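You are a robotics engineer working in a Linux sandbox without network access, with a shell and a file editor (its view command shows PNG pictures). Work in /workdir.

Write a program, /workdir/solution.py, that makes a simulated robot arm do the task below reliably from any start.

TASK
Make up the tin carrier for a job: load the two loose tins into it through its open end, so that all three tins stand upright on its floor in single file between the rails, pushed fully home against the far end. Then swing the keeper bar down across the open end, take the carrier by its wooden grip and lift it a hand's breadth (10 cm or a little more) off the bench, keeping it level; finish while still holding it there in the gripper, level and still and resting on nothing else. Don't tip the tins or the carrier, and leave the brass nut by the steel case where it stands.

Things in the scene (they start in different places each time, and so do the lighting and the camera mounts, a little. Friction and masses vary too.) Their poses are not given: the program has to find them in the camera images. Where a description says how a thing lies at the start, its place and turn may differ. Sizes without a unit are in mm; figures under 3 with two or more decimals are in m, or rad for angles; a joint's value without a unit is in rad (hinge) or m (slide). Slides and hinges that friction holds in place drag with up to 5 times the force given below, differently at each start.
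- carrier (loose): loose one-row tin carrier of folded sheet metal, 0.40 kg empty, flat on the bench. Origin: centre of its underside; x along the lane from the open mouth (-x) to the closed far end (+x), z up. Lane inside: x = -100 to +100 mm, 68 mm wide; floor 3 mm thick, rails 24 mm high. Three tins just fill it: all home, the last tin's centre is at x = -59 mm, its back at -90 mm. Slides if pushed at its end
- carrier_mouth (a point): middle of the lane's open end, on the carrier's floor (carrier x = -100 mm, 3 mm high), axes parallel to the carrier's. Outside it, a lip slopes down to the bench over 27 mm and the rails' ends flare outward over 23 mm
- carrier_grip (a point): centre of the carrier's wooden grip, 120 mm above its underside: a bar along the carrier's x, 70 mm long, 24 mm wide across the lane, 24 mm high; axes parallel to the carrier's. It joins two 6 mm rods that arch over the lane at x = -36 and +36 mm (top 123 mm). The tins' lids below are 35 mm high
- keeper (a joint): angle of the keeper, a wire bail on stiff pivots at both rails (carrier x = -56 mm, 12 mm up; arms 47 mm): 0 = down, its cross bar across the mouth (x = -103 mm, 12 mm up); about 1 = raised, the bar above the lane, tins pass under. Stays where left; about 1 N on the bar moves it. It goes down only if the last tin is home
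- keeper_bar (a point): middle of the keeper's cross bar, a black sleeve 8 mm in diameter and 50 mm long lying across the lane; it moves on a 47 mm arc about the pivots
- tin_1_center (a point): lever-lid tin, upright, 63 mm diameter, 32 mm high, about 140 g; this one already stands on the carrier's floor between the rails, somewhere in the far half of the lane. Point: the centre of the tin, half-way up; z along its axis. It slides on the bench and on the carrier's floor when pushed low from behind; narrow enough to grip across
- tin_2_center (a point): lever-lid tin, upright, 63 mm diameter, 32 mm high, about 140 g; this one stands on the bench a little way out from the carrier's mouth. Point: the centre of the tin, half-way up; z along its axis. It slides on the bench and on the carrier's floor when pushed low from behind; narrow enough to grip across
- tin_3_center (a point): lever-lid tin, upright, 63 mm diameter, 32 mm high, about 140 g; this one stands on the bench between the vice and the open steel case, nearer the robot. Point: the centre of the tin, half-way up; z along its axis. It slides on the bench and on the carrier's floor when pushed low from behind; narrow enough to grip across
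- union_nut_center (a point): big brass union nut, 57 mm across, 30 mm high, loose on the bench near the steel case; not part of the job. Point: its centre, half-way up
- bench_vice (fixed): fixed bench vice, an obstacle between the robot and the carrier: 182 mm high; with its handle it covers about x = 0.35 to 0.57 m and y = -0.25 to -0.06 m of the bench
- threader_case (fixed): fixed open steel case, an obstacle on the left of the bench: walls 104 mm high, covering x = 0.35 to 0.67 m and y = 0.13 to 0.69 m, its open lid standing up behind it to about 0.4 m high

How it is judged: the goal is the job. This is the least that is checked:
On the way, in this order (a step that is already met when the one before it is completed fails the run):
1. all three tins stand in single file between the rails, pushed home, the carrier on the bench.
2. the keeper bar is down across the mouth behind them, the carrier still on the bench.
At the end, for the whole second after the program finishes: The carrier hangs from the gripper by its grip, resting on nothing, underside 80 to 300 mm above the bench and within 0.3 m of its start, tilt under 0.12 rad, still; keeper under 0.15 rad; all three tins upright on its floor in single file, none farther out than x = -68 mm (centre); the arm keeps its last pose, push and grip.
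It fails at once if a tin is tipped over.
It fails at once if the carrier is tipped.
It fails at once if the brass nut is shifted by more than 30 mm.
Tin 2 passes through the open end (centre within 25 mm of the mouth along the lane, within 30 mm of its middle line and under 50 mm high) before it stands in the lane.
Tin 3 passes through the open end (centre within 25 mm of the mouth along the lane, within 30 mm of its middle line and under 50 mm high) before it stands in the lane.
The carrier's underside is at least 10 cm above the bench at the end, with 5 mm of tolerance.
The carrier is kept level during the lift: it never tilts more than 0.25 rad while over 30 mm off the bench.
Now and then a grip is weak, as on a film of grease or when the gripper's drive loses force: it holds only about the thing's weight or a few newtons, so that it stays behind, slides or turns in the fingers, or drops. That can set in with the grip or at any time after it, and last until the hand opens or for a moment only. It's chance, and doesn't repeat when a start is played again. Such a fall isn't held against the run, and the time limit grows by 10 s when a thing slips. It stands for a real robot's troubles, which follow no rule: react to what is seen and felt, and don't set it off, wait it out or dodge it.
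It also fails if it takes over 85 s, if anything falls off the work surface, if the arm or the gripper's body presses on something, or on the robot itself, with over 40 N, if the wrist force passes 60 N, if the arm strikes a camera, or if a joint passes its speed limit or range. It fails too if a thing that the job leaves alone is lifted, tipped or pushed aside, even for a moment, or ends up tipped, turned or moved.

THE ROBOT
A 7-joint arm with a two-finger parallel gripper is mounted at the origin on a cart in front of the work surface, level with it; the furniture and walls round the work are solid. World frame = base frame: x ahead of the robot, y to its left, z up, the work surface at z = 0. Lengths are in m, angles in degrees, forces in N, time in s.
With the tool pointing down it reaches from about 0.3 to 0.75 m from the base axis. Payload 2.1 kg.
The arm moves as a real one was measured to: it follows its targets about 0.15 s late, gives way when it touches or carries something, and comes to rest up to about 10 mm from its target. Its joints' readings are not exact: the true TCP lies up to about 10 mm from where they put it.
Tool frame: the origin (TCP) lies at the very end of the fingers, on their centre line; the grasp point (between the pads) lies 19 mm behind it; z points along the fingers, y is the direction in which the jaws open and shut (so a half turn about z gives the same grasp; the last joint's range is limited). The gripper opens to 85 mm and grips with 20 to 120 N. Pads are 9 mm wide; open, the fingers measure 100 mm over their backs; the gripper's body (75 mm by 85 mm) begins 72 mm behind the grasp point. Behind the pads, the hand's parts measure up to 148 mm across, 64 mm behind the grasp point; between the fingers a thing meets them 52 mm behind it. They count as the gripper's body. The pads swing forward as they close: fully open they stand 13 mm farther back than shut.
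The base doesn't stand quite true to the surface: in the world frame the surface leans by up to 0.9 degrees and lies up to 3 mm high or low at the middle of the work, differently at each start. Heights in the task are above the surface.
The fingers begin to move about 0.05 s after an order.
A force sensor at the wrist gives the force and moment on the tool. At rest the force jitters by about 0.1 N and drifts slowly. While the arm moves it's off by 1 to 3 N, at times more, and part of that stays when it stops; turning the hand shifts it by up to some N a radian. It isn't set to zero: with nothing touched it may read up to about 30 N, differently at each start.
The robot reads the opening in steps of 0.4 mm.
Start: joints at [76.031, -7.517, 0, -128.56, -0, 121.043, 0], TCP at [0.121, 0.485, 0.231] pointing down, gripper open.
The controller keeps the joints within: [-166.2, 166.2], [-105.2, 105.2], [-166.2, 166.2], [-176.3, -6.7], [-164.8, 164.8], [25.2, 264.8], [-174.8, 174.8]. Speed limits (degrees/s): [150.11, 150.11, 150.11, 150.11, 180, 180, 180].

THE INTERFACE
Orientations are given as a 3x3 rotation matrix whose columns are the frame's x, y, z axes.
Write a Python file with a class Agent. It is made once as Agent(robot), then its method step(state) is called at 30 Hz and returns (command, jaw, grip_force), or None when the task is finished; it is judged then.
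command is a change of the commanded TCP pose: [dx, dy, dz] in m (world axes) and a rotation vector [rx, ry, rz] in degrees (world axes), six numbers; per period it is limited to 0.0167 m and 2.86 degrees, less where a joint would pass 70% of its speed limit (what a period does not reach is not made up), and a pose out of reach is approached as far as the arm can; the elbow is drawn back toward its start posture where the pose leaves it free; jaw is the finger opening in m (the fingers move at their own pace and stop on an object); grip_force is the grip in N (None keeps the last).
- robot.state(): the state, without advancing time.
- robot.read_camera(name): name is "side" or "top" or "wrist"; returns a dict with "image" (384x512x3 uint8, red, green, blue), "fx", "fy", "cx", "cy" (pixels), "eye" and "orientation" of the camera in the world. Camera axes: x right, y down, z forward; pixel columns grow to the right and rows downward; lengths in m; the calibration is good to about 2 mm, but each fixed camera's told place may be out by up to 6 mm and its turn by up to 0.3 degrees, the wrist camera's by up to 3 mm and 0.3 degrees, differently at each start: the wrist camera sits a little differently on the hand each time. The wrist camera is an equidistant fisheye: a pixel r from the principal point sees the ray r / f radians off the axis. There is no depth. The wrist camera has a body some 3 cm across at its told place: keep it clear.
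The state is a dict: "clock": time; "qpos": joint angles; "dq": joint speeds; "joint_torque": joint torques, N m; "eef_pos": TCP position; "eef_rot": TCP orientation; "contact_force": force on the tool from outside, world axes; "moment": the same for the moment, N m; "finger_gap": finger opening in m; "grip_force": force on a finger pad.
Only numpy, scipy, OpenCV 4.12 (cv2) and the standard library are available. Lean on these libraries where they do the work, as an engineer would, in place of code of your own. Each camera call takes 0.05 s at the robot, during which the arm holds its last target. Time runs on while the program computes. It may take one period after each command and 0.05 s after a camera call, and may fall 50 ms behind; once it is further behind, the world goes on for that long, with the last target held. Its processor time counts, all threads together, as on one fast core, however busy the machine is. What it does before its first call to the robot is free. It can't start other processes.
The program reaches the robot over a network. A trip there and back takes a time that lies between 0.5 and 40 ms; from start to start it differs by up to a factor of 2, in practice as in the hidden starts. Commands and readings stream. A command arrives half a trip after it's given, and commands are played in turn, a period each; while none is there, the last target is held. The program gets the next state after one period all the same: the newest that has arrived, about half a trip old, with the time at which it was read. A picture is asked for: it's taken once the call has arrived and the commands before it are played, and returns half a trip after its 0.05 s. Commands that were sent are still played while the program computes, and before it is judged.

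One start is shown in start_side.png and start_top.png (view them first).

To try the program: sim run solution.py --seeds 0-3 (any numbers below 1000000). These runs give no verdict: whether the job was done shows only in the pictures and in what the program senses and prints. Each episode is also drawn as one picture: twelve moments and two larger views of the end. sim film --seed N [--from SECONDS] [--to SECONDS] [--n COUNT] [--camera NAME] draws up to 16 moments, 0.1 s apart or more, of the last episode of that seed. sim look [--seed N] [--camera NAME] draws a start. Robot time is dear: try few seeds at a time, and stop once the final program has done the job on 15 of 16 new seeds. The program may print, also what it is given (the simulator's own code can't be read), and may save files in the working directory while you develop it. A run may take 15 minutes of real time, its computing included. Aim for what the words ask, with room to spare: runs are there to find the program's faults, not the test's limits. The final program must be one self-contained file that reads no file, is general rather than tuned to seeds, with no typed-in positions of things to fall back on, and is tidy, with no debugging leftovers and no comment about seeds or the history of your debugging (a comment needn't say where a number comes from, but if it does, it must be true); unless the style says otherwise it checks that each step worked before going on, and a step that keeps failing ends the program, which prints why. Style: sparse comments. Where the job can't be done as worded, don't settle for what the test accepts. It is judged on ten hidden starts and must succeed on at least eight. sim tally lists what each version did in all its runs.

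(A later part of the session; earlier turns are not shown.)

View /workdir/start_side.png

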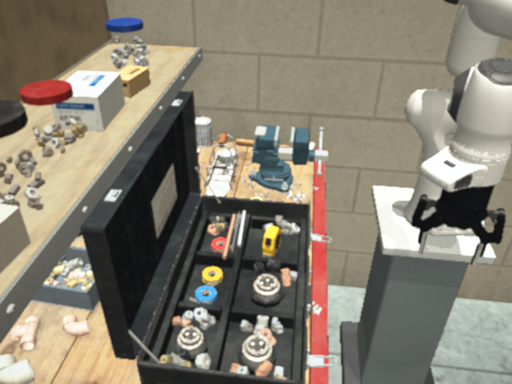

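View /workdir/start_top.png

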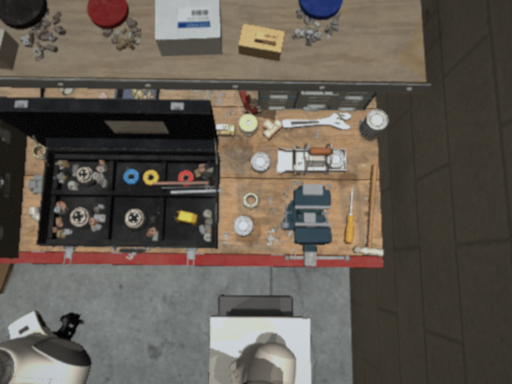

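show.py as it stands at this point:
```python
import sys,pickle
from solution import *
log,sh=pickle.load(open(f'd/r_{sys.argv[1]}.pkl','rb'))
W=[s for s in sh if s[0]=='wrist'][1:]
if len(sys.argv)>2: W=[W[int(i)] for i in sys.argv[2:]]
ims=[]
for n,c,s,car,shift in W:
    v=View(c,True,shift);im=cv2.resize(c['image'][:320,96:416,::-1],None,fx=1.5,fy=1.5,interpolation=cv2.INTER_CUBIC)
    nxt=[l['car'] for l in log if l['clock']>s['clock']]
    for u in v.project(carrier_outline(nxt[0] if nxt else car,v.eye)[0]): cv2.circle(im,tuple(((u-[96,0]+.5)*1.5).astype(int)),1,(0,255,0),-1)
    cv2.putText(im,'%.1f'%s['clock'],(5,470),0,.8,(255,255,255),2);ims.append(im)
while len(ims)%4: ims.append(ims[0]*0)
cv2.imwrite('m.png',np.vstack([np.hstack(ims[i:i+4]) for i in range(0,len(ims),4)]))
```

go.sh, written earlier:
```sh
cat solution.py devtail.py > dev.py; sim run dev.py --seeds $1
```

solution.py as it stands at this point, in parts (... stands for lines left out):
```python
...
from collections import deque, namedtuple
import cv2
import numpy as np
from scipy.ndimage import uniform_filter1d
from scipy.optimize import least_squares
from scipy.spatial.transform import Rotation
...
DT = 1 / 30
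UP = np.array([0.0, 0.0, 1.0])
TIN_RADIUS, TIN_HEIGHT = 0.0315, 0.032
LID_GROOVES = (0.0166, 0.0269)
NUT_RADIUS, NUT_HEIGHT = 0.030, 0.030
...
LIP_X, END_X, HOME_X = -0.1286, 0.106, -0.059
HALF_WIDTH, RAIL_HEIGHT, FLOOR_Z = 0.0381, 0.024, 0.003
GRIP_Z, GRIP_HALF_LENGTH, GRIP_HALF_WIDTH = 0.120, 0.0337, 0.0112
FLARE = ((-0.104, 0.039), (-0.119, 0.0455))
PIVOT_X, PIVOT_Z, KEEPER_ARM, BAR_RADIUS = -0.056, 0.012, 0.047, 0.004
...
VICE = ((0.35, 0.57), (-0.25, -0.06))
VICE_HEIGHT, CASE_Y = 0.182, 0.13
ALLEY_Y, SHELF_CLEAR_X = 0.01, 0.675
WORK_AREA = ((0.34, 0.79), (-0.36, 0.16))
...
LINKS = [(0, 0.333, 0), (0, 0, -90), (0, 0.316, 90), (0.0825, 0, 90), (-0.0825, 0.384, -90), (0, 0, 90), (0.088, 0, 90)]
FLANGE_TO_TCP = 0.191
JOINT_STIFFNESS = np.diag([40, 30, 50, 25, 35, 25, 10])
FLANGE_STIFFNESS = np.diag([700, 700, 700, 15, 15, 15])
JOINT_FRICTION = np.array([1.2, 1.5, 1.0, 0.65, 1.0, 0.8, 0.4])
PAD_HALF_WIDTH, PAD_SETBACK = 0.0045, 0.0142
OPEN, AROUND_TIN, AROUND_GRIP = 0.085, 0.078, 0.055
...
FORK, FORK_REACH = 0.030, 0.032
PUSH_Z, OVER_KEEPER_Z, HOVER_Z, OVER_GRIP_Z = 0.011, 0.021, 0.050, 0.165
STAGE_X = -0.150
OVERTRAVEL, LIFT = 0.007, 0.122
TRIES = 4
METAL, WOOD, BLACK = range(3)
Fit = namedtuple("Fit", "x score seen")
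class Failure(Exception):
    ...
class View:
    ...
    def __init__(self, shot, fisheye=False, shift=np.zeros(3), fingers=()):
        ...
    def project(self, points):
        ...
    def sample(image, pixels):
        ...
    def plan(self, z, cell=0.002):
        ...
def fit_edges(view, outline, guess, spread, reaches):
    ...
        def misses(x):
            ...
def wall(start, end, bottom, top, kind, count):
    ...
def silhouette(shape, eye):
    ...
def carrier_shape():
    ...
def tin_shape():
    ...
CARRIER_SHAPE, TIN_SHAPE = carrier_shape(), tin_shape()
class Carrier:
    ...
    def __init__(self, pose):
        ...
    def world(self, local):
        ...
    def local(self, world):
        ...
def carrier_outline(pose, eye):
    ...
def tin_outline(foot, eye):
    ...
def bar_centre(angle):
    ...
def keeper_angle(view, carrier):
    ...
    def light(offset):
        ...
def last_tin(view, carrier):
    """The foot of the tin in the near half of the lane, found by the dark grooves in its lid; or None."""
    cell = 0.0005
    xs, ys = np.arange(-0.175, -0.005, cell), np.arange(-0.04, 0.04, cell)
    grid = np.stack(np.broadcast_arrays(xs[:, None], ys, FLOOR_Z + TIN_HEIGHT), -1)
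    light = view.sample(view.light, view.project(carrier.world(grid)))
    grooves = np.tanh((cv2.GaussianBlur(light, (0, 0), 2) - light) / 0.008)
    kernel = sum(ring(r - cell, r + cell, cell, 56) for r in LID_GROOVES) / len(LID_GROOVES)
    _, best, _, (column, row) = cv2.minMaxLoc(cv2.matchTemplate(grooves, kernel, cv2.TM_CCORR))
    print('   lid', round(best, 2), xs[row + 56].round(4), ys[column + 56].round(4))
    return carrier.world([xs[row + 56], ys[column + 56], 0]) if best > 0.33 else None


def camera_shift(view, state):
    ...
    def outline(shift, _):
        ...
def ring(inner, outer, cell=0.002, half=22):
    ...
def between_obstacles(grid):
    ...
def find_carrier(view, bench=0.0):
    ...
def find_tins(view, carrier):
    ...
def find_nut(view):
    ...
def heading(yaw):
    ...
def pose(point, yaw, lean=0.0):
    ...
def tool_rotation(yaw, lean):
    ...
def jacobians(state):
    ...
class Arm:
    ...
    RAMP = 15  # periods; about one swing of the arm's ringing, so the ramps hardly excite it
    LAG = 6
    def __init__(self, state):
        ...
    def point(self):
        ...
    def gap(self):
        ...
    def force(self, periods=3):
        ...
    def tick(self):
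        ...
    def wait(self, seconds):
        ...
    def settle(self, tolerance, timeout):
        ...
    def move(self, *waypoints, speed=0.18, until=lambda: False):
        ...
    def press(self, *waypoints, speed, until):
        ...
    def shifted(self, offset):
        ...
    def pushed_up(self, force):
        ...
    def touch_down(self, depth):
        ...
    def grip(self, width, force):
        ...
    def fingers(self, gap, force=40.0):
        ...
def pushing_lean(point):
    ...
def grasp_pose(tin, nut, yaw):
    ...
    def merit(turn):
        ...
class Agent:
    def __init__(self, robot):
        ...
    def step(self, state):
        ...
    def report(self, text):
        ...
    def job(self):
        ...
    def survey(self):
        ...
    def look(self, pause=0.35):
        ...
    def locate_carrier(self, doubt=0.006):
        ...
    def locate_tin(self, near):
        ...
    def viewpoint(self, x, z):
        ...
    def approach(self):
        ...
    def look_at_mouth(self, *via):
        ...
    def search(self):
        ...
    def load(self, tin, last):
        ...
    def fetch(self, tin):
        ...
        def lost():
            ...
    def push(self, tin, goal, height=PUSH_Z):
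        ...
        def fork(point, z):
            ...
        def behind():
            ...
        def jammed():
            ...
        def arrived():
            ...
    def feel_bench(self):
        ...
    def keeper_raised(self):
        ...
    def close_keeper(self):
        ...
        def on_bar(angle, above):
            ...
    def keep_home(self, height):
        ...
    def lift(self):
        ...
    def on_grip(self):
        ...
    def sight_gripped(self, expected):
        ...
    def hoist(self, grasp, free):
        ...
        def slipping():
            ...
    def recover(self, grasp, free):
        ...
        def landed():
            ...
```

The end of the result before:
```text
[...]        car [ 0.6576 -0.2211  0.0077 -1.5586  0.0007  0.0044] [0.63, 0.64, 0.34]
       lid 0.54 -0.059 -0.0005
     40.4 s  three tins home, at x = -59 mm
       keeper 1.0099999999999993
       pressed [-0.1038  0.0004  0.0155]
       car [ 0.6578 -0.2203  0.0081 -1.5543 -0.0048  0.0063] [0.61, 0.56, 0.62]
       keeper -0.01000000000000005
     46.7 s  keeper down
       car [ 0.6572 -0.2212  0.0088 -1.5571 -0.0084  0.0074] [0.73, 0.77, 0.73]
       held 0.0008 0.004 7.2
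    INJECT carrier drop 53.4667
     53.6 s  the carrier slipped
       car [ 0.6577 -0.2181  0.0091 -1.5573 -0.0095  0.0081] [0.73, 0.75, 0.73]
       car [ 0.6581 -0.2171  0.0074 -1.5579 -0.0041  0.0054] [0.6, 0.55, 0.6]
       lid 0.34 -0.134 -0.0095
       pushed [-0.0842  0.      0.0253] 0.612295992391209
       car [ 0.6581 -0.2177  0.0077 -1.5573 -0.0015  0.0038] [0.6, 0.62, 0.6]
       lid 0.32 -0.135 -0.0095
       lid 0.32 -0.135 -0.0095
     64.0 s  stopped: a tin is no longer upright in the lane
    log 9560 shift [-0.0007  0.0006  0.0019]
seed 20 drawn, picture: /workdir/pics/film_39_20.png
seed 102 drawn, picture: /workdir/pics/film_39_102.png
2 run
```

```bash
cd /workdir; python3 show.py 9560 -7 -6 -5 -4 -3 -2 -1; sim film --seed 20 --from 53.3 --to 54.8 --n 12 --camera wrist
```

View /workdir/m.png

```text
picture: /workdir/pics/part_0_20.png
```

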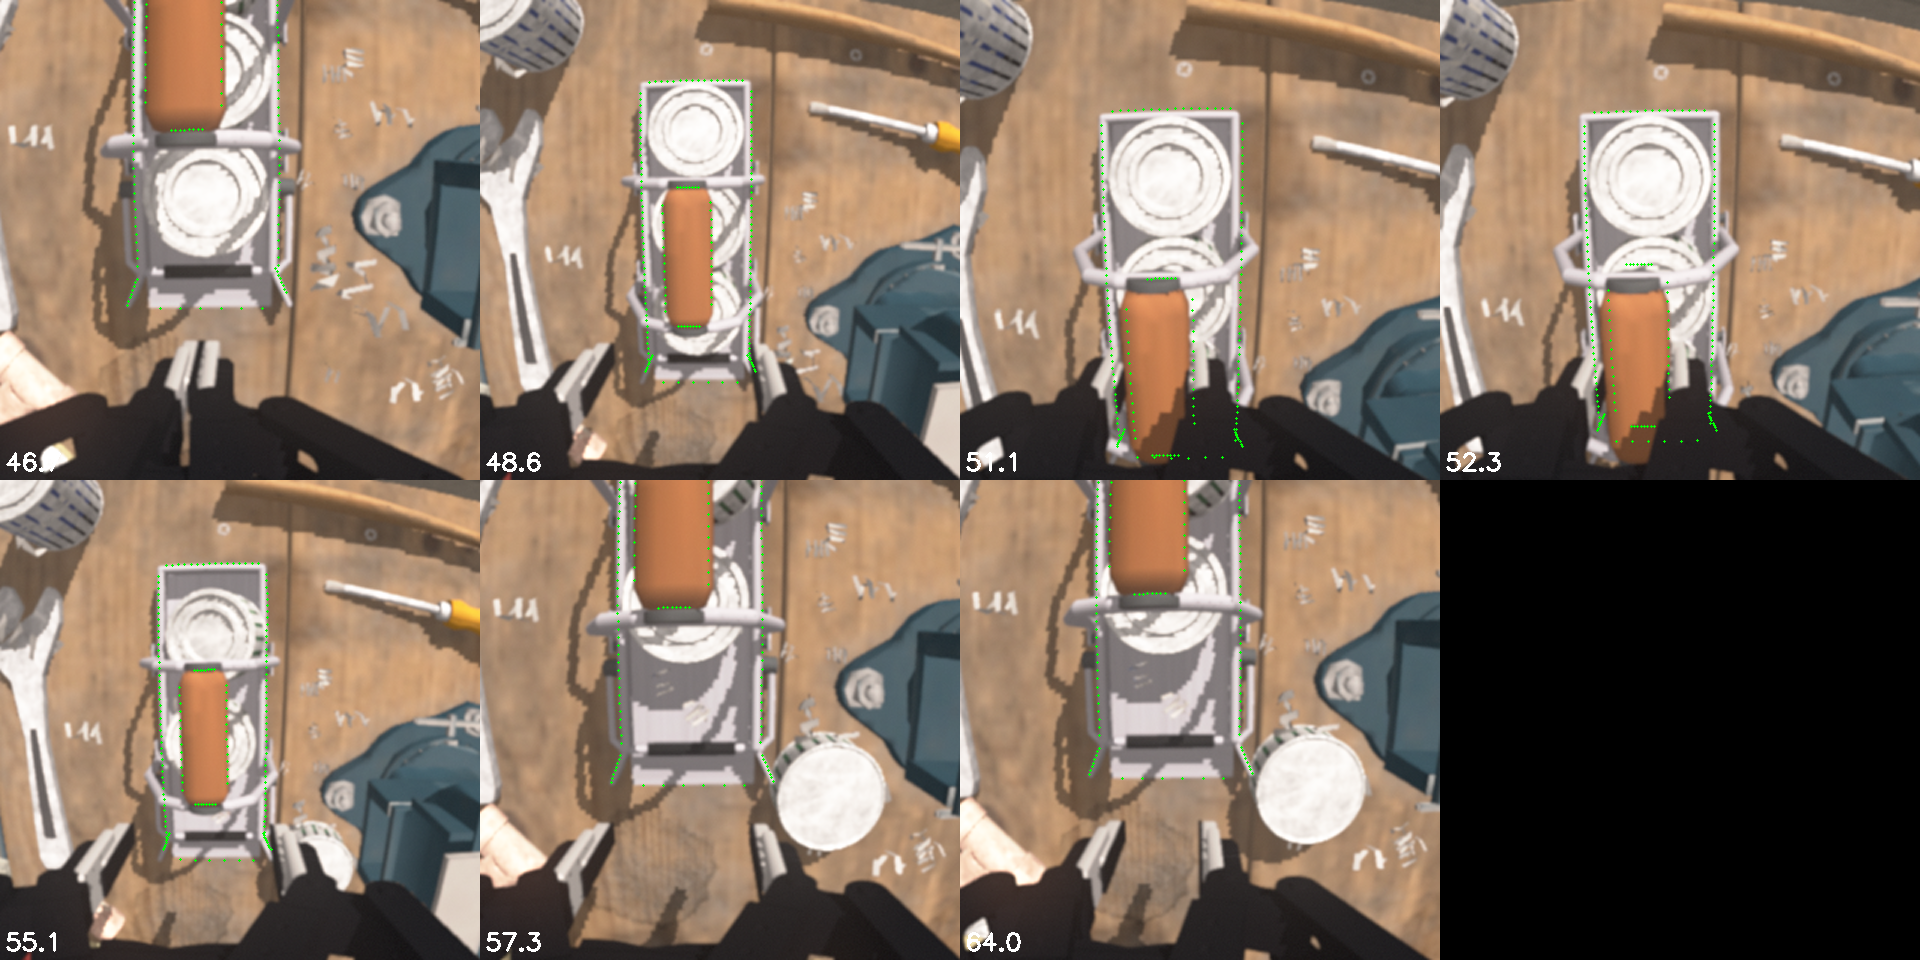

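```bash
cd /workdir; python3 - <<'E'
import re
s=open('solution.py').read()
s=s.replace("if best > 0.33 else","if best > 0.36 else").replace("np.arange(-0.04, 0.04, cell)","np.arange(-0.035, 0.035, cell)")
open('solution_dbg.py','w').write(s)
s=re.sub(r"\n *print\('   [^\n]*","",s)
open('solution.py','w').write(s)
E
sed -i 's/cat solution.py/cat solution_dbg.py/' go.sh; cat solution.py; awk 'length>120' solution.py
```

```text
"""Load two tins into the carrier, close its keeper and lift it by the grip."""
from collections import deque, namedtuple

import cv2
import numpy as np
from scipy.ndimage import uniform_filter1d
from scipy.optimize import least_squares
from scipy.spatial.transform import Rotation

cv2.setNumThreads(1)

DT = 1 / 30
UP = np.array([0.0, 0.0, 1.0])

TIN_RADIUS, TIN_HEIGHT = 0.0315, 0.032
LID_GROOVES = (0.0166, 0.0269)
NUT_RADIUS, NUT_HEIGHT = 0.030, 0.030

# Carrier, in its own frame.
LIP_X, END_X, HOME_X = -0.1286, 0.106, -0.059
HALF_WIDTH, RAIL_HEIGHT, FLOOR_Z = 0.0381, 0.024, 0.003
GRIP_Z, GRIP_HALF_LENGTH, GRIP_HALF_WIDTH = 0.120, 0.0337, 0.0112
FLARE = ((-0.104, 0.039), (-0.119, 0.0455))
PIVOT_X, PIVOT_Z, KEEPER_ARM, BAR_RADIUS = -0.056, 0.012, 0.047, 0.004

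# Fixed surroundings: ((x min, x max), (y min, y max)).
VICE = ((0.35, 0.57), (-0.25, -0.06))
VICE_HEIGHT, CASE_Y = 0.182, 0.13
ALLEY_Y, SHELF_CLEAR_X = 0.01, 0.675
WORK_AREA = ((0.34, 0.79), (-0.36, 0.16))

# The arm: modified Denavit-Hartenberg (a, d, twist), and a model of how it yields to its joints' friction.
LINKS = [(0, 0.333, 0), (0, 0, -90), (0, 0.316, 90), (0.0825, 0, 90), (-0.0825, 0.384, -90), (0, 0, 90), (0.088, 0, 90)]
FLANGE_TO_TCP = 0.191
JOINT_STIFFNESS = np.diag([40, 30, 50, 25, 35, 25, 10])
FLANGE_STIFFNESS = np.diag([700, 700, 700, 15, 15, 15])
JOINT_FRICTION = np.array([1.2, 1.5, 1.0, 0.65, 1.0, 0.8, 0.4])

PAD_HALF_WIDTH, PAD_SETBACK = 0.0045, 0.0142
OPEN, AROUND_TIN, AROUND_GRIP = 0.085, 0.078, 0.055
# Half open, the fingers are a fork that centres the tin it pushes, FORK_REACH ahead of the TCP.
FORK, FORK_REACH = 0.030, 0.032
PUSH_Z, OVER_KEEPER_Z, HOVER_Z, OVER_GRIP_Z = 0.011, 0.021, 0.050, 0.165
STAGE_X = -0.150
OVERTRAVEL, LIFT = 0.007, 0.122
TRIES = 4

METAL, WOOD, BLACK = range(3)
Fit = namedtuple("Fit", "x score seen")


class Failure(Exception):
    pass


# ---------------------------------------------------------------- perception

class View:
    """A picture with its camera model. The wrist view also knows the hand that hides part of it."""

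    def __init__(self, shot, fisheye=False, shift=np.zeros(3), fingers=()):
        self.rot = np.asarray(shot["orientation"])
        self.eye = np.asarray(shot["eye"]) + self.rot @ shift
        self.focal = np.array([shot["fx"], shot["fy"]])
        self.centre = np.array([shot["cx"], shot["cy"]])
        self.fisheye = fisheye
        r, g, b = cv2.split(cv2.GaussianBlur(shot["image"].astype(np.float32), (0, 0), 0.6))
        # Colour ratios tell metal from wood in light and shadow alike.
        self.warm = (r - b) / (r + b + 10)
        self.red = (r - g) / (r + g + 10)
        self.yellow = (2 * g - r - b) / (r + g + b + 15)
        self.light = np.log(r + g + b + 30)
        # Each map rises on the way out of a part of its kind: METAL, WOOD, BLACK.
        self.maps = cv2.merge([self.warm, -self.warm, 0.2 * self.light])
        self.clear = np.zeros(r.shape, np.float32)
        self.clear[4:-4, 4:-4] = 1
        for tip, root in fingers:
            tip, root = self.project(np.array([tip, root])).astype(int)
            cv2.line(self.clear, tuple(tip), tuple(root), 0, 30)
            self.clear[root[1]:] = 0

    def project(self, points):
        q = (points - self.eye) @ self.rot
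        if self.fisheye:
            radius = np.maximum(np.hypot(q[..., 0], q[..., 1]), 1e-9)
            scale = np.arctan2(radius, q[..., 2]) / radius
        else:
            scale = 1 / q[..., 2]
        return self.centre + self.focal * q[..., :2] * scale[..., None]

    @staticmethod
    def sample(image, pixels):
        return cv2.remap(image, pixels.astype(np.float32), None, cv2.INTER_LINEAR)

    def plan(self, z, cell=0.002):
        """A level grid over the work area, and the pixels that show it."""
        axes = [np.arange(low, high, cell) for low, high in WORK_AREA]
        grid = np.stack(np.broadcast_arrays(axes[0][:, None], axes[1], z), -1)
        return grid, self.project(grid)


def fit_edges(view, outline, guess, spread, reaches):
    """Fit a part's parameters to image edges, searching `reaches` pixels across each edge in turn.

    outline(x, eye) gives points on the part's silhouette, their tangents and their kinds.
    The tangents run anticlockwise round the part as the camera sees it.
    """
    guess, spread = np.asarray(guess, float), np.asarray(spread, float)
    x = guess
    for reach in reaches:
        points, tangents, kinds = outline(x, view.eye)
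        pixels = view.project(points)
        along = view.project(points + 1e-4 * tangents) - pixels
        normals = along[:, ::-1] * [-1, 1] / np.linalg.norm(along, axis=1, keepdims=True)
        seen = view.sample(view.clear, pixels[None])[0] > 0.99
        steps = np.arange(-reach - 2, reach + 3)
        rows = np.arange(len(points))
        lines = pixels[:, None] + steps[:, None] * normals[:, None]
        profiles = view.sample(view.maps, lines)[rows, :, kinds]
        slopes = profiles[:, 2:] - profiles[:, :-2]
        peak = 1 + np.argmax(slopes[:, 1:-1] * (1 - 0.5 * (steps[2:-2] / reach) ** 2), axis=1)
        before, top, after = (slopes[rows, peak + k] for k in (-1, 0, 1))
        nudge = np.clip(0.5 * (after - before) / np.maximum(2 * top - before - after, 1e-6), -1, 1)
        found = seen & (top > 0.03)
        if found.sum() < 8:
            return Fit(guess, 0.0, seen.mean())
        edges = (pixels + (steps[peak + 1] + nudge)[:, None] * normals)[found]

        def misses(x):
            return np.sum((view.project(outline(x, view.eye)[0][found]) - edges) * normals[found], axis=1)

        for _ in range(2):
            miss = misses(x)
            weights = 0.5 / np.hypot(1, miss / max(0.7, 1.5 * np.median(np.abs(miss))))
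            u = least_squares(lambda u: np.r_[weights * misses(guess + u * spread), u],
                              (x - guess) / spread, max_nfev=2).x
            x = guess + u * spread
    return Fit(x, np.sum(np.abs(misses(x)) < 1.5) / seen.sum(), seen.mean())


def wall(start, end, bottom, top, kind, count):
    """Points along an upright wall, as rows of x, y, direction x, direction y, bottom, top, kind."""
    direction = np.subtract(end, start) / np.linalg.norm(np.subtract(end, start))
    return np.c_[np.linspace(start, end, count), np.tile([*direction, bottom, top, kind], (count, 1))]


def silhouette(shape, eye):
    """Of each wall, the foot is on the silhouette if the wall faces the eye, otherwise the top."""
    to_eye = eye[:2] - shape[:, :2]
    facing = to_eye[:, 0] * shape[:, 3] - to_eye[:, 1] * shape[:, 2] > 0
    points = np.c_[shape[:, :2], np.where(facing, shape[:, 4], shape[:, 5])]
    return points, np.c_[shape[:, 2:4], np.zeros(len(shape))], shape[:, 6].astype(int)


def carrier_shape():
    w, half, g = HALF_WIDTH, GRIP_HALF_LENGTH, GRIP_HALF_WIDTH
    tray, grip = (0, RAIL_HEIGHT, METAL), (GRIP_Z - 0.0056, GRIP_Z + 0.0056, WOOD)
    (x0, y0), (x1, y1) = FLARE
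    return np.vstack([
        wall((-0.097, -w), (0.098, -w), *tray, 45), wall((0.098, w), (-0.097, w), *tray, 45),
        wall((x1, -y1), (x0, -y0), *tray, 8), wall((x0, y0), (x1, y1), *tray, 8),
        wall((END_X, -0.032), (END_X, 0.032), *tray, 16),
        wall((LIP_X, 0.031), (LIP_X, -0.031), 0, 0, METAL, 6),
        wall((-0.026, -g), (0.026, -g), *grip, 14), wall((0.026, g), (-0.026, g), *grip, 14),
        wall((half, -0.005), (half, 0.005), *grip, 8), wall((-half, 0.005), (-half, -0.005), *grip, 8)])


def tin_shape():
    angles = np.linspace(0, 2 * np.pi, 60, endpoint=False)
    cos, sin = np.cos(angles), np.sin(angles)
    return np.c_[TIN_RADIUS * cos, TIN_RADIUS * sin, -sin, cos, np.tile([0, TIN_HEIGHT, METAL], (60, 1))]


CARRIER_SHAPE, TIN_SHAPE = carrier_shape(), tin_shape()


class Carrier:
    """The carrier's pose: x, y, z, yaw, pitch, roll."""

    def __init__(self, pose):
        self.pose = np.asarray(pose, float)
        self.origin, self.yaw = self.pose[:3], self.pose[3]
        self.rot = Rotation.from_euler("ZYX", self.pose[3:]).as_matrix()

    def world(self, local):
        return self.origin + np.asarray(local) @ self.rot.T

    def local(self, world):
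        return (world - self.origin) @ self.rot


def carrier_outline(pose, eye):
    carrier = Carrier(pose)
    points, tangents, kinds = silhouette(CARRIER_SHAPE, carrier.local(eye))
    return carrier.world(points), tangents @ carrier.rot.T, kinds


def tin_outline(foot, eye):
    points, tangents, kinds = silhouette(TIN_SHAPE, eye - foot)
    return points + foot, tangents, kinds


def bar_centre(angle):
    return np.array([PIVOT_X - KEEPER_ARM * np.cos(angle), 0, PIVOT_Z + KEEPER_ARM * np.sin(angle)])


def keeper_angle(view, carrier):
    """The angle at which the black sleeve stands out most from what lies on either side of it."""
    angles = np.arange(-0.1, 1.4, 0.01)
    centres = np.array([bar_centre(a) for a in angles])
    across = np.cross(centres - carrier.local(view.eye), [0, 1, 0])
    across /= np.linalg.norm(across, axis=1, keepdims=True)
    span = np.outer(np.linspace(-0.02, 0.02, 15), [0, 1, 0])

    def light(offset):
        points = (centres + offset * BAR_RADIUS * across)[:, None] + span
        return view.sample(view.light, view.project(carrier.world(points))).mean(axis=1)

    contrast = (light(1.4) + light(-1.4) - light(0.65) - light(-0.65)) / 2
    best = np.argmax(contrast)
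    return angles[best] if contrast[best] > 0.3 else None


def last_tin(view, carrier):
    """The foot of the tin in the near half of the lane, found by the dark grooves in its lid; or None."""
    cell = 0.0005
    xs, ys = np.arange(-0.175, -0.005, cell), np.arange(-0.035, 0.035, cell)
    grid = np.stack(np.broadcast_arrays(xs[:, None], ys, FLOOR_Z + TIN_HEIGHT), -1)
    light = view.sample(view.light, view.project(carrier.world(grid)))
    grooves = np.tanh((cv2.GaussianBlur(light, (0, 0), 2) - light) / 0.008)
    kernel = sum(ring(r - cell, r + cell, cell, 56) for r in LID_GROOVES) / len(LID_GROOVES)
    _, best, _, (column, row) = cv2.minMaxLoc(cv2.matchTemplate(grooves, kernel, cv2.TM_CCORR))
    return carrier.world([xs[row + 56], ys[column + 56], 0]) if best > 0.36 else None


def camera_shift(view, state):
    """Where the wrist camera really sits, in its own axes, from the open fingers' black pads."""
    rows = []
    for side in (-1, 1):
        y = side * state["finger_gap"] / 2
        for x in np.linspace(-0.003, 0.003, 8):
            rows.append([x, y, -PAD_SETBACK, -side, 0, 0])
        for z in np.linspace(0.002, 0.016, 8):
            rows += [[edge * PAD_HALF_WIDTH, y, -PAD_SETBACK - z, 0, 0, edge * side] for edge in (-1, 1)]
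    rows = np.array(rows)
    points = state["eef_pos"] + rows[:, :3] @ state["eef_rot"].T
    tangents = rows[:, 3:] @ state["eef_rot"].T

    def outline(shift, _):
        return points - view.rot @ shift, tangents, np.full(len(rows), BLACK)

    return fit_edges(view, outline, np.zeros(3), [0.003] * 3, (9, 5, 3))


def ring(inner, outer, cell=0.002, half=22):
    """A kernel that averages over a ring."""
    axis = np.arange(-half, half + 1) * cell
    radius = np.hypot(axis[:, None], axis)
    kernel = ((radius >= inner) & (radius <= outer)).astype(np.float32)
    return kernel / kernel.sum()


def between_obstacles(grid):
    """Where a loose thing can be: on the bench within reach, and not in the vice or the case."""
    x, y = grid[..., 0], grid[..., 1]
    return (x > 0.385) & (x < 0.745) & (y < CASE_Y - 0.015) & ((x > VICE[0][1]) | (y > VICE[1][1]))


def find_carrier(view, bench=0.0):
    """Try the reddest grip-sized patch, either way round, against the carrier's outline."""
    grid, pixels = view.plan(bench + GRIP_Z)
    red = view.sample(view.red, pixels)
    response = cv2.filter2D(red, -1, ring(0, 0.010) - ring(0.018, 0.036))
    response *= between_obstacles(grid) * view.sample(view.clear, pixels)
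    peak = np.unravel_index(np.argmax(response), response.shape)
    _, labels = cv2.connectedComponents((red > red[peak] - 0.4 * response[peak]).astype(np.uint8))
    patch = grid[labels == labels[peak], :2]
    if len(patch) < 100:
        return None
    axis = np.linalg.eigh(np.cov(patch.T))[1][:, 1]
    fits = [fit_edges(view, carrier_outline, [*patch.mean(axis=0), bench, np.arctan2(dy, dx), 0, 0],
                      [0.01, 0.01, 0.001, 0.1, 0.002, 0.002], (12, 6, 3) if view.fisheye else (4, 2))
            for dx, dy in (axis, -axis)]
    best = max(fits, key=lambda fit: fit.score)
    return Carrier(best.x) if best.score > 0.55 else None


def find_tins(view, carrier):
    """The feet of the tins that stand outside the lane."""
    bench = carrier.origin[2]
    grid, pixels = view.plan(bench + 0.7 * TIN_HEIGHT)
    response = cv2.filter2D(view.sample(view.warm, pixels), -1, ring(0.035, 0.043) - ring(0, 0.030))
    local = carrier.local(grid)
    response[(np.abs(local[..., 0]) < 0.125) & (np.abs(local[..., 1]) < 0.06)] = 0
    response *= between_obstacles(grid) * view.sample(view.clear, pixels)
    peaks = (response == cv2.dilate(response, np.ones((25, 25)))) & (response > 0.07)
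    fits = [fit_edges(view, tin_outline, [*point[:2], bench], [0.01, 0.01, 0.002],
                      (8, 4, 3) if view.fisheye else (3, 2)) for point in grid[peaks]]
    return [fit.x for fit in fits if fit.score > 0.7 and fit.seen > 0.5]


def find_nut(view):
    grid, pixels = view.plan(NUT_HEIGHT)
    kernel = ring(0.020, 0.028) - (ring(0, 0.014) + ring(0.034, 0.042)) / 2
    response = cv2.filter2D(view.sample(view.yellow, pixels), -1, kernel)
    response *= between_obstacles(grid) & (grid[..., 0] < VICE[0][1] + 0.06)
    best = np.unravel_index(np.argmax(response), response.shape)
    return grid[best] if response[best] > 0.01 else None


# -------------------------------------------------------------------- motion

def heading(yaw):
    return np.array([np.cos(yaw), np.sin(yaw), 0.0])


def pose(point, yaw, lean=0.0):
    """A hand pose: the camera rides on the side `yaw` points to, and the hand's top leans that way."""
    return np.array([*point, yaw, lean])


def tool_rotation(yaw, lean):
    return Rotation.from_euler("ZY", [yaw, np.pi + lean])


def jacobians(state):
    """The arm's Jacobians at the TCP and at the flange."""
    frame, axes, origins = np.eye(4), [], []
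    for (a, d, twist), angle in zip(LINKS, np.radians(state["qpos"])):
        ca, sa, c, s = np.cos(np.radians(twist)), np.sin(np.radians(twist)), np.cos(angle), np.sin(angle)
        frame = frame @ [[c, -s, 0, a], [s * ca, c * ca, -sa, -d * sa], [s * sa, c * sa, ca, d * ca], [0, 0, 0, 1]]
        axes.append(frame[:3, 2])
        origins.append(frame[:3, 3])
    tcp = state["eef_pos"]
    return [np.c_[np.cross(axes, point - origins), axes].T for point in (tcp, tcp - FLANGE_TO_TCP * axes[-1])]


class Arm:
    """Motions are generators that yield one command per period."""

    RAMP = 15  # periods; about one swing of the arm's ringing, so the ramps hardly excite it
    LAG = 6

    def __init__(self, state):
< truncated lines 345-520 >
...e > 0.5 and len(tins) == 2 and self.nut is not None:
                return sorted(tins, key=lambda tin: abs(self.carrier.local(tin)[1]))
            yield from self.arm.wait(0.2)
        raise Failure("could not see the finger pads, the carrier, two loose tins and the nut")

    def look(self, pause=0.35):
        yield from self.arm.wait(pause)
        state = self.arm.state
        fingers = [[state["eef_pos"] + state["eef_rot"] @ [0, side * (self.arm.gap / 2 + 0.004), z]
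                    for z in (0, -0.04)] for side in (-1, 1)]
        self.view = View(self.robot.read_camera("wrist"), True, self.shift, fingers)

    def locate_carrier(self, doubt=0.006):
        """Refine the pose of the carrier on the bench, which may be out by about `doubt`."""
        z, z_doubt = (0.0, 0.008) if self.bench is None else (self.bench, 0.002)
        fits = [fit_edges(self.view, carrier_outline, [*self.carrier.world([x, 0, 0])[:2], z, self.carrier.yaw, 0, 0],
                          [doubt, doubt, z_doubt, 0.03, 0.006, 0.006], (round(2000 * doubt), 6, 3))
                for x in (0, 1.5 * doubt, -1.5 * doubt)]
        best = max(fits, key=lambda fit: fit.score)
        if best.score < 0.45:
            raise Failure("lost sight of the carrier")
        self.carrier = Carrier(best.x)

    def locate_tin(self, near):
        fit = fit_edges(self.view, tin_outline, [*near[:2], self.carrier.origin[2]], [0.01, 0.01, 0.002],
                        (20, 10, 4, 3))
        return fit.x if fit.score > 0.5 and fit.seen > 0.4 else None

    def viewpoint(self, x, z):
        """A pose over the lane, kept out from under the shelf."""
        point = self.carrier.world([x, 0, z])
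        point[0] = min(point[0], SHELF_CLEAR_X)
        return pose(point, self.carrier.yaw)

    def approach(self):
        self.arm.jaw = FORK
        lane = self.viewpoint(-0.17, 0.09)
        lane[1] = min(lane[1], ALLEY_Y)
        yield from self.arm.move(pose([VICE[0][1] - 0.07, ALLEY_Y, VICE_HEIGHT + 0.02], lane[3]), lane, speed=0.33)
        yield from self.look()
        self.locate_carrier(0.012)

    def look_at_mouth(self, *via):
        yield from self.arm.move(*via, self.viewpoint(-0.12, 0.09), speed=0.13)
        yield from self.look()
        self.locate_carrier()

    def search(self):
        """Look over the bench for a tin that is not where it was thought to be."""
        arm = self.arm
        last = arm.point.copy()
        yield from arm.move(arm.shifted(max(0.09 - arm.pose[2], 0) * UP))
        arm.jaw = OPEN
        spots = [(VICE[0][1] - 0.09, ALLEY_Y + 0.04), (VICE[0][1] + 0.05, ALLEY_Y)]
        for spot in sorted(spots, key=lambda spot: abs(spot[0] - last[0])):
            yield from arm.move(pose([*spot, 0.17], self.carrier.yaw))
            yield from self.look()
            tins = find_tins(self.view, self.carrier)
            if tins:
                return min(tins, key=lambda tin: np.linalg.norm(tin - last))
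        raise Failure("lost sight of a tin")

    # Loading

    def load(self, tin, last):
        """Get one tin into the lane. The last is pushed on until the far end takes the carrier along."""
        for _ in range(TRIES + 1):
            if tin is None:
                tin = yield from self.search()
            x, y, _ = self.carrier.local(tin)
            if tin[1] > CASE_Y - 0.065 or abs(y) > 0.012 + 0.35 * np.clip(-0.135 - x, 0, 0.07):
                tin = yield from self.fetch(tin)
            if tin is not None:
                tin = yield from self.push(tin, HOME_X + (OVERTRAVEL if last else -0.010))
            if tin is not None:
                x = self.carrier.local(tin)[0]
                if abs(x - HOME_X) < 0.0035 or (not last and x > HOME_X - 0.02):
                    self.report(f"{'three tins home' if last else 'tin in the lane'}, at x = {1000 * x:.0f} mm")
                    return
                self.report(f"the tin stopped at x = {1000 * x:.0f} mm")
                if x > HOME_X:  # a full row cannot go that far, so a tin was left behind
                    tin = None
        raise Failure("could not load a tin")

    def fetch(self, tin):
        """Carry the tin to the lip. Returns where it stands, or None if it slipped or was not seen."""
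        arm, carrier = self.arm, self.carrier
        arm.jaw = AROUND_TIN
        above = grasp_pose(tin, self.nut, carrier.yaw)
        above[2] = carrier.origin[2] + 0.075
        alley = pose([arm.pose[0], ALLEY_Y, above[2]], *arm.pose[3:])
        yield from arm.move(*([alley] if arm.pose[1] < 0 else []), above)
        yield from self.look()
        tin = self.locate_tin(tin)
        if tin is None:
            return None
        grasp = grasp_pose(tin, self.nut, carrier.yaw)
        yield from arm.move(grasp + [0, 0, 0.035, 0, 0], speed=0.1)
        yield from arm.settle(0.003, 0.8)
        if (yield from arm.move(grasp, speed=0.06, until=arm.pushed_up(7))):
            self.report("a finger met something beside the tin")
            return None
        yield from arm.settle(0.0025, 0.6)
        yield from arm.grip(2 * TIN_RADIUS, 60.0)

        def lost():
            return abs(arm.gap - 2 * TIN_RADIUS) > 0.007

        raised = grasp + [0, 0, 0.048, 0, 0]
        stage = pose(carrier.world([STAGE_X, 0, 0.05]), carrier.yaw, grasp[4])
        alley = pose([VICE[0][1] + 0.03, ALLEY_Y, raised[2]], *stage[3:])
        route = [alley, stage] if grasp[0] < alley[0] else [stage]
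        if (lost() or (yield from arm.move(raised, speed=0.12, until=lost))
                or (yield from arm.move(*route, speed=0.15, until=lost))):
            self.report("the tin slipped from the fingers")
            return None
        if not (yield from arm.move(arm.shifted(-0.03 * UP), speed=0.07, until=arm.pushed_up(6))):
            yield from arm.settle(0.0025, 0.6)
            yield from arm.touch_down(0.018)
        dropped = lost()
        yield from arm.fingers(AROUND_TIN)
        yield from arm.move(arm.shifted(0.045 * UP), speed=0.1)
        return None if dropped else carrier.world([STAGE_X, 0, 0])

    def push(self, tin, goal, height=PUSH_Z):
        """Push the tin along the lane to x = `goal`. Returns where it is seen afterwards, or None."""
        arm = self.arm
        ahead = heading(self.carrier.yaw)

        def fork(point, z):
            return pose([*point[:2], self.carrier.origin[2] + z], self.carrier.yaw, pushing_lean(point))

        def behind():
            point = tin - (FORK_REACH + 0.010) * ahead
            return point - TIN_HEIGHT * max(np.tan(pushing_lean(point)), 0) * ahead

        arm.jaw = FORK
        yield from arm.move(fork(behind(), HOVER_Z), speed=0.12)
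        if self.carrier.local(tin)[0] < LIP_X - 0.015:
            yield from self.look()
            tin = self.locate_tin(tin)
            if tin is None:
                return None
        start = behind()
        if (yield from arm.move(fork(start, HOVER_Z - 0.01), fork(start, height), speed=0.06, until=arm.pushed_up(7))):
            self.report("the fingers met something behind the tin")
            return None
        yield from arm.settle(0.002, 0.6)
        if self.bench is None:
            yield from self.feel_bench()
            yield from arm.move(fork(start, height))

        carrier = self.carrier
        x, y, _ = carrier.local(tin)
        stations = np.linspace(x, goal - 0.005, 12)
        offsets = np.interp(stations, [x, max(x + 0.02, -0.135)], [y, 0])
        climbs = np.interp(stations, [-0.115, -0.095], [0, FLOOR_Z + 0.001])
        route = [fork(carrier.world([s - FORK_REACH, o, 0]), height + c) for s, o, c in zip(stations, offsets, climbs)]
        free = arm.force(8)

        def jammed():
            return (free - arm.force()) @ ahead > 18

        def arrived():
            return jammed() or carrier.local(arm.point)[0] + FORK_REACH > goal - 0.001

        if not (yield from arm.move(*route, speed=0.055, until=jammed)):
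            yield from arm.press(arm.shifted(0.025 * ahead), speed=0.025, until=arrived)
        yield from self.look_at_mouth(arm.shifted(-0.03 * ahead + 0.02 * UP))
        return last_tin(self.view, self.carrier)

    def feel_bench(self):
        arm, carrier = self.arm, self.carrier
        if not (yield from arm.touch_down(0.03)):
            raise Failure("did not feel the bench")
        self.bench = arm.point[2] - PAD_HALF_WIDTH * abs(np.sin(arm.pose[4]))
        self.carrier = Carrier([*carrier.origin[:2], self.bench, *carrier.pose[3:]])

    # Closing

    def keeper_raised(self):
        angle = keeper_angle(self.view, self.carrier)
        return angle is None or angle > 0.7

    def close_keeper(self):
        """Press the bar down along its arc. Starts and ends looking at the mouth."""
        arm = self.arm

        def on_bar(angle, above):
            # The bar rolls outward under the fingertips as it swings down.
            point = bar_centre(angle) + [0.003 * angle + 0.0005, 0, BAR_RADIUS + above]
            return pose(self.carrier.world(point), self.carrier.yaw)

        for _ in range(TRIES):
            angle = keeper_angle(self.view, self.carrier)
            if angle is None:
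                raise Failure("cannot see the keeper bar")
            # From above all small angles look much alike, so the last of the swing is judged by touch.
            angle = max(angle, 0.55)
            arm.jaw = 0.0
            yield from arm.move(on_bar(angle, 0.016), on_bar(angle, 0.007), speed=0.1)
            yield from arm.settle(0.0015, 0.6)
            blocked = arm.pushed_up(20)
            yield from arm.move(on_bar(angle, -0.004), speed=0.03, until=arm.pushed_up(2.5))
            arc = [on_bar(a, -0.002) for a in np.linspace(angle, 0, 10)]
            if not (yield from arm.move(*arc, speed=0.035, until=blocked)):
                yield from arm.press(on_bar(0, -0.012), speed=0.03, until=blocked)
            height = self.carrier.local(arm.point)[2] - BAR_RADIUS - PIVOT_Z
            yield from self.look_at_mouth(arm.shifted(0.03 * UP))
            if abs(height) < 0.0045 and not self.keeper_raised():
                self.report("keeper down")
                return
            self.report("the keeper did not go down")
            if self.keeper_raised():
                yield from self.keep_home(PUSH_Z)
        raise Failure("the keeper would not go down")

    def keep_home(self, height):
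        """Push the row home again if it has moved back."""
        for _ in range(TRIES):
            tin = last_tin(self.view, self.carrier)
            if tin is None:
                raise Failure("a tin is no longer upright in the lane")
            if self.carrier.local(tin)[0] > HOME_X - 0.004:
                return
            yield from self.push(tin, HOME_X + OVERTRAVEL, height)
        raise Failure("the tins would not go home")

    # Lifting

    def lift(self):
        """True once the carrier hangs level at height; otherwise it is left on the bench, ready for another try."""
        arm = self.arm
        arm.jaw = AROUND_GRIP
        clear = self.viewpoint(min(self.carrier.local(arm.point)[0], -0.03), OVER_GRIP_Z)
        yield from arm.move(clear, self.viewpoint(-0.03, OVER_GRIP_Z))
        yield from self.look()
        self.locate_carrier()
        grasp = pose(self.carrier.world([0, 0, GRIP_Z - 0.022]), self.carrier.yaw)
        if (yield from arm.move(grasp + [0, 0, 0.05, 0, 0], grasp, speed=0.1, until=arm.pushed_up(10))):
            self.report("a finger met something beside the grip")
            return False
        yield from arm.settle(0.003, 0.8)
        free = arm.force(8)[2]
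        arm.trimming = False
        yield from arm.grip(2 * GRIP_HALF_WIDTH, 110.0)
        yield from self.look(0.1)
        arm.trimming = True
        height = yield from self.hoist(grasp, free)
        if height > 0.105:
            self.report(f"holding the carrier {1000 * height:.0f} mm above the bench")
            return True
        self.report("the carrier slipped")
        yield from self.recover(grasp, free)
        return False

    def on_grip(self):
        return abs(self.arm.gap - 2 * GRIP_HALF_WIDTH) < 0.005

    def sight_gripped(self, expected):
        spread = [0.005, 0.005, 0.01, 0.03, 0.05, 0.02]
        fit = fit_edges(self.view, carrier_outline, expected.pose, spread, (14, 6, 3, 3))
        return Carrier(fit.x) if fit.score > 0.45 else None

    def hoist(self, grasp, free):
        """Lift a little, then fully, then hold, checking the grip throughout. Returns the height, or 0 on a slip."""
        arm = self.arm
        start, hand_point, hand_rot = self.sight_gripped(self.carrier), arm.point, arm.state["eef_rot"]

        def slipping():
            too_light = arm.point[2] - hand_point[2] > 0.012 and free - arm.force(4)[2] < 3.5
            return too_light or arm.state["grip_force"] < 50 or not self.on_grip()

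        top = grasp + [0, 0, LIFT, 0, 0]
        top[0] = min(top[0], SHELF_CLEAR_X)
        for stage in (grasp + [0, 0, 0.024, 0, 0], top, top):
            if start is None or (yield from arm.move(stage, speed=0.09, until=slipping)):
                return 0
            yield from self.look()
            turn = arm.state["eef_rot"] @ hand_rot.T
            expected = Carrier([*arm.point + turn @ (start.origin - hand_point),
                                *Rotation.from_matrix(turn @ start.rot).as_euler("ZYX")])
            seen = self.sight_gripped(expected)
            if seen is None or slipping():
                return 0
            slide = np.linalg.norm(seen.world(GRIP_Z * UP) - expected.world(GRIP_Z * UP))
            tilt = np.linalg.norm(seen.rot[:, 2] - start.rot[:, 2])
            if slide > 0.007 or tilt > 0.07:
                return 0
        return seen.origin[2] - start.origin[2]

    def recover(self, grasp, free):
        """Put the carrier down if it is still held, find it again, and make sure of the tins and the keeper."""
        arm = self.arm
        shaken = arm.point[2] - grasp[2] > 0.03

        def landed():
            return not self.on_grip() or arm.force()[2] - free > 5

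        if self.on_grip() and arm.point[2] - grasp[2] > 0.004:
            if not (shaken and (yield from arm.move(grasp + [0, 0, 0.025, 0, 0], speed=0.12, until=landed))):
                yield from arm.press(grasp - [0, 0, 0.006, 0, 0], speed=0.04, until=landed)
        yield from arm.fingers(AROUND_GRIP)
        above = self.viewpoint(-0.03, OVER_GRIP_Z)
        yield from arm.move(arm.shifted(max(above[2] - arm.pose[2], 0) * UP), above)
        yield from self.look()
        self.carrier = find_carrier(self.view, self.bench) or self.carrier
        self.locate_carrier()
        if shaken:
            yield from self.look_at_mouth(self.viewpoint(-0.12, OVER_GRIP_Z))
            raised = self.keeper_raised()
            yield from self.keep_home(PUSH_Z if raised else OVER_KEEPER_Z)
            if raised:
                yield from self.close_keeper()
```

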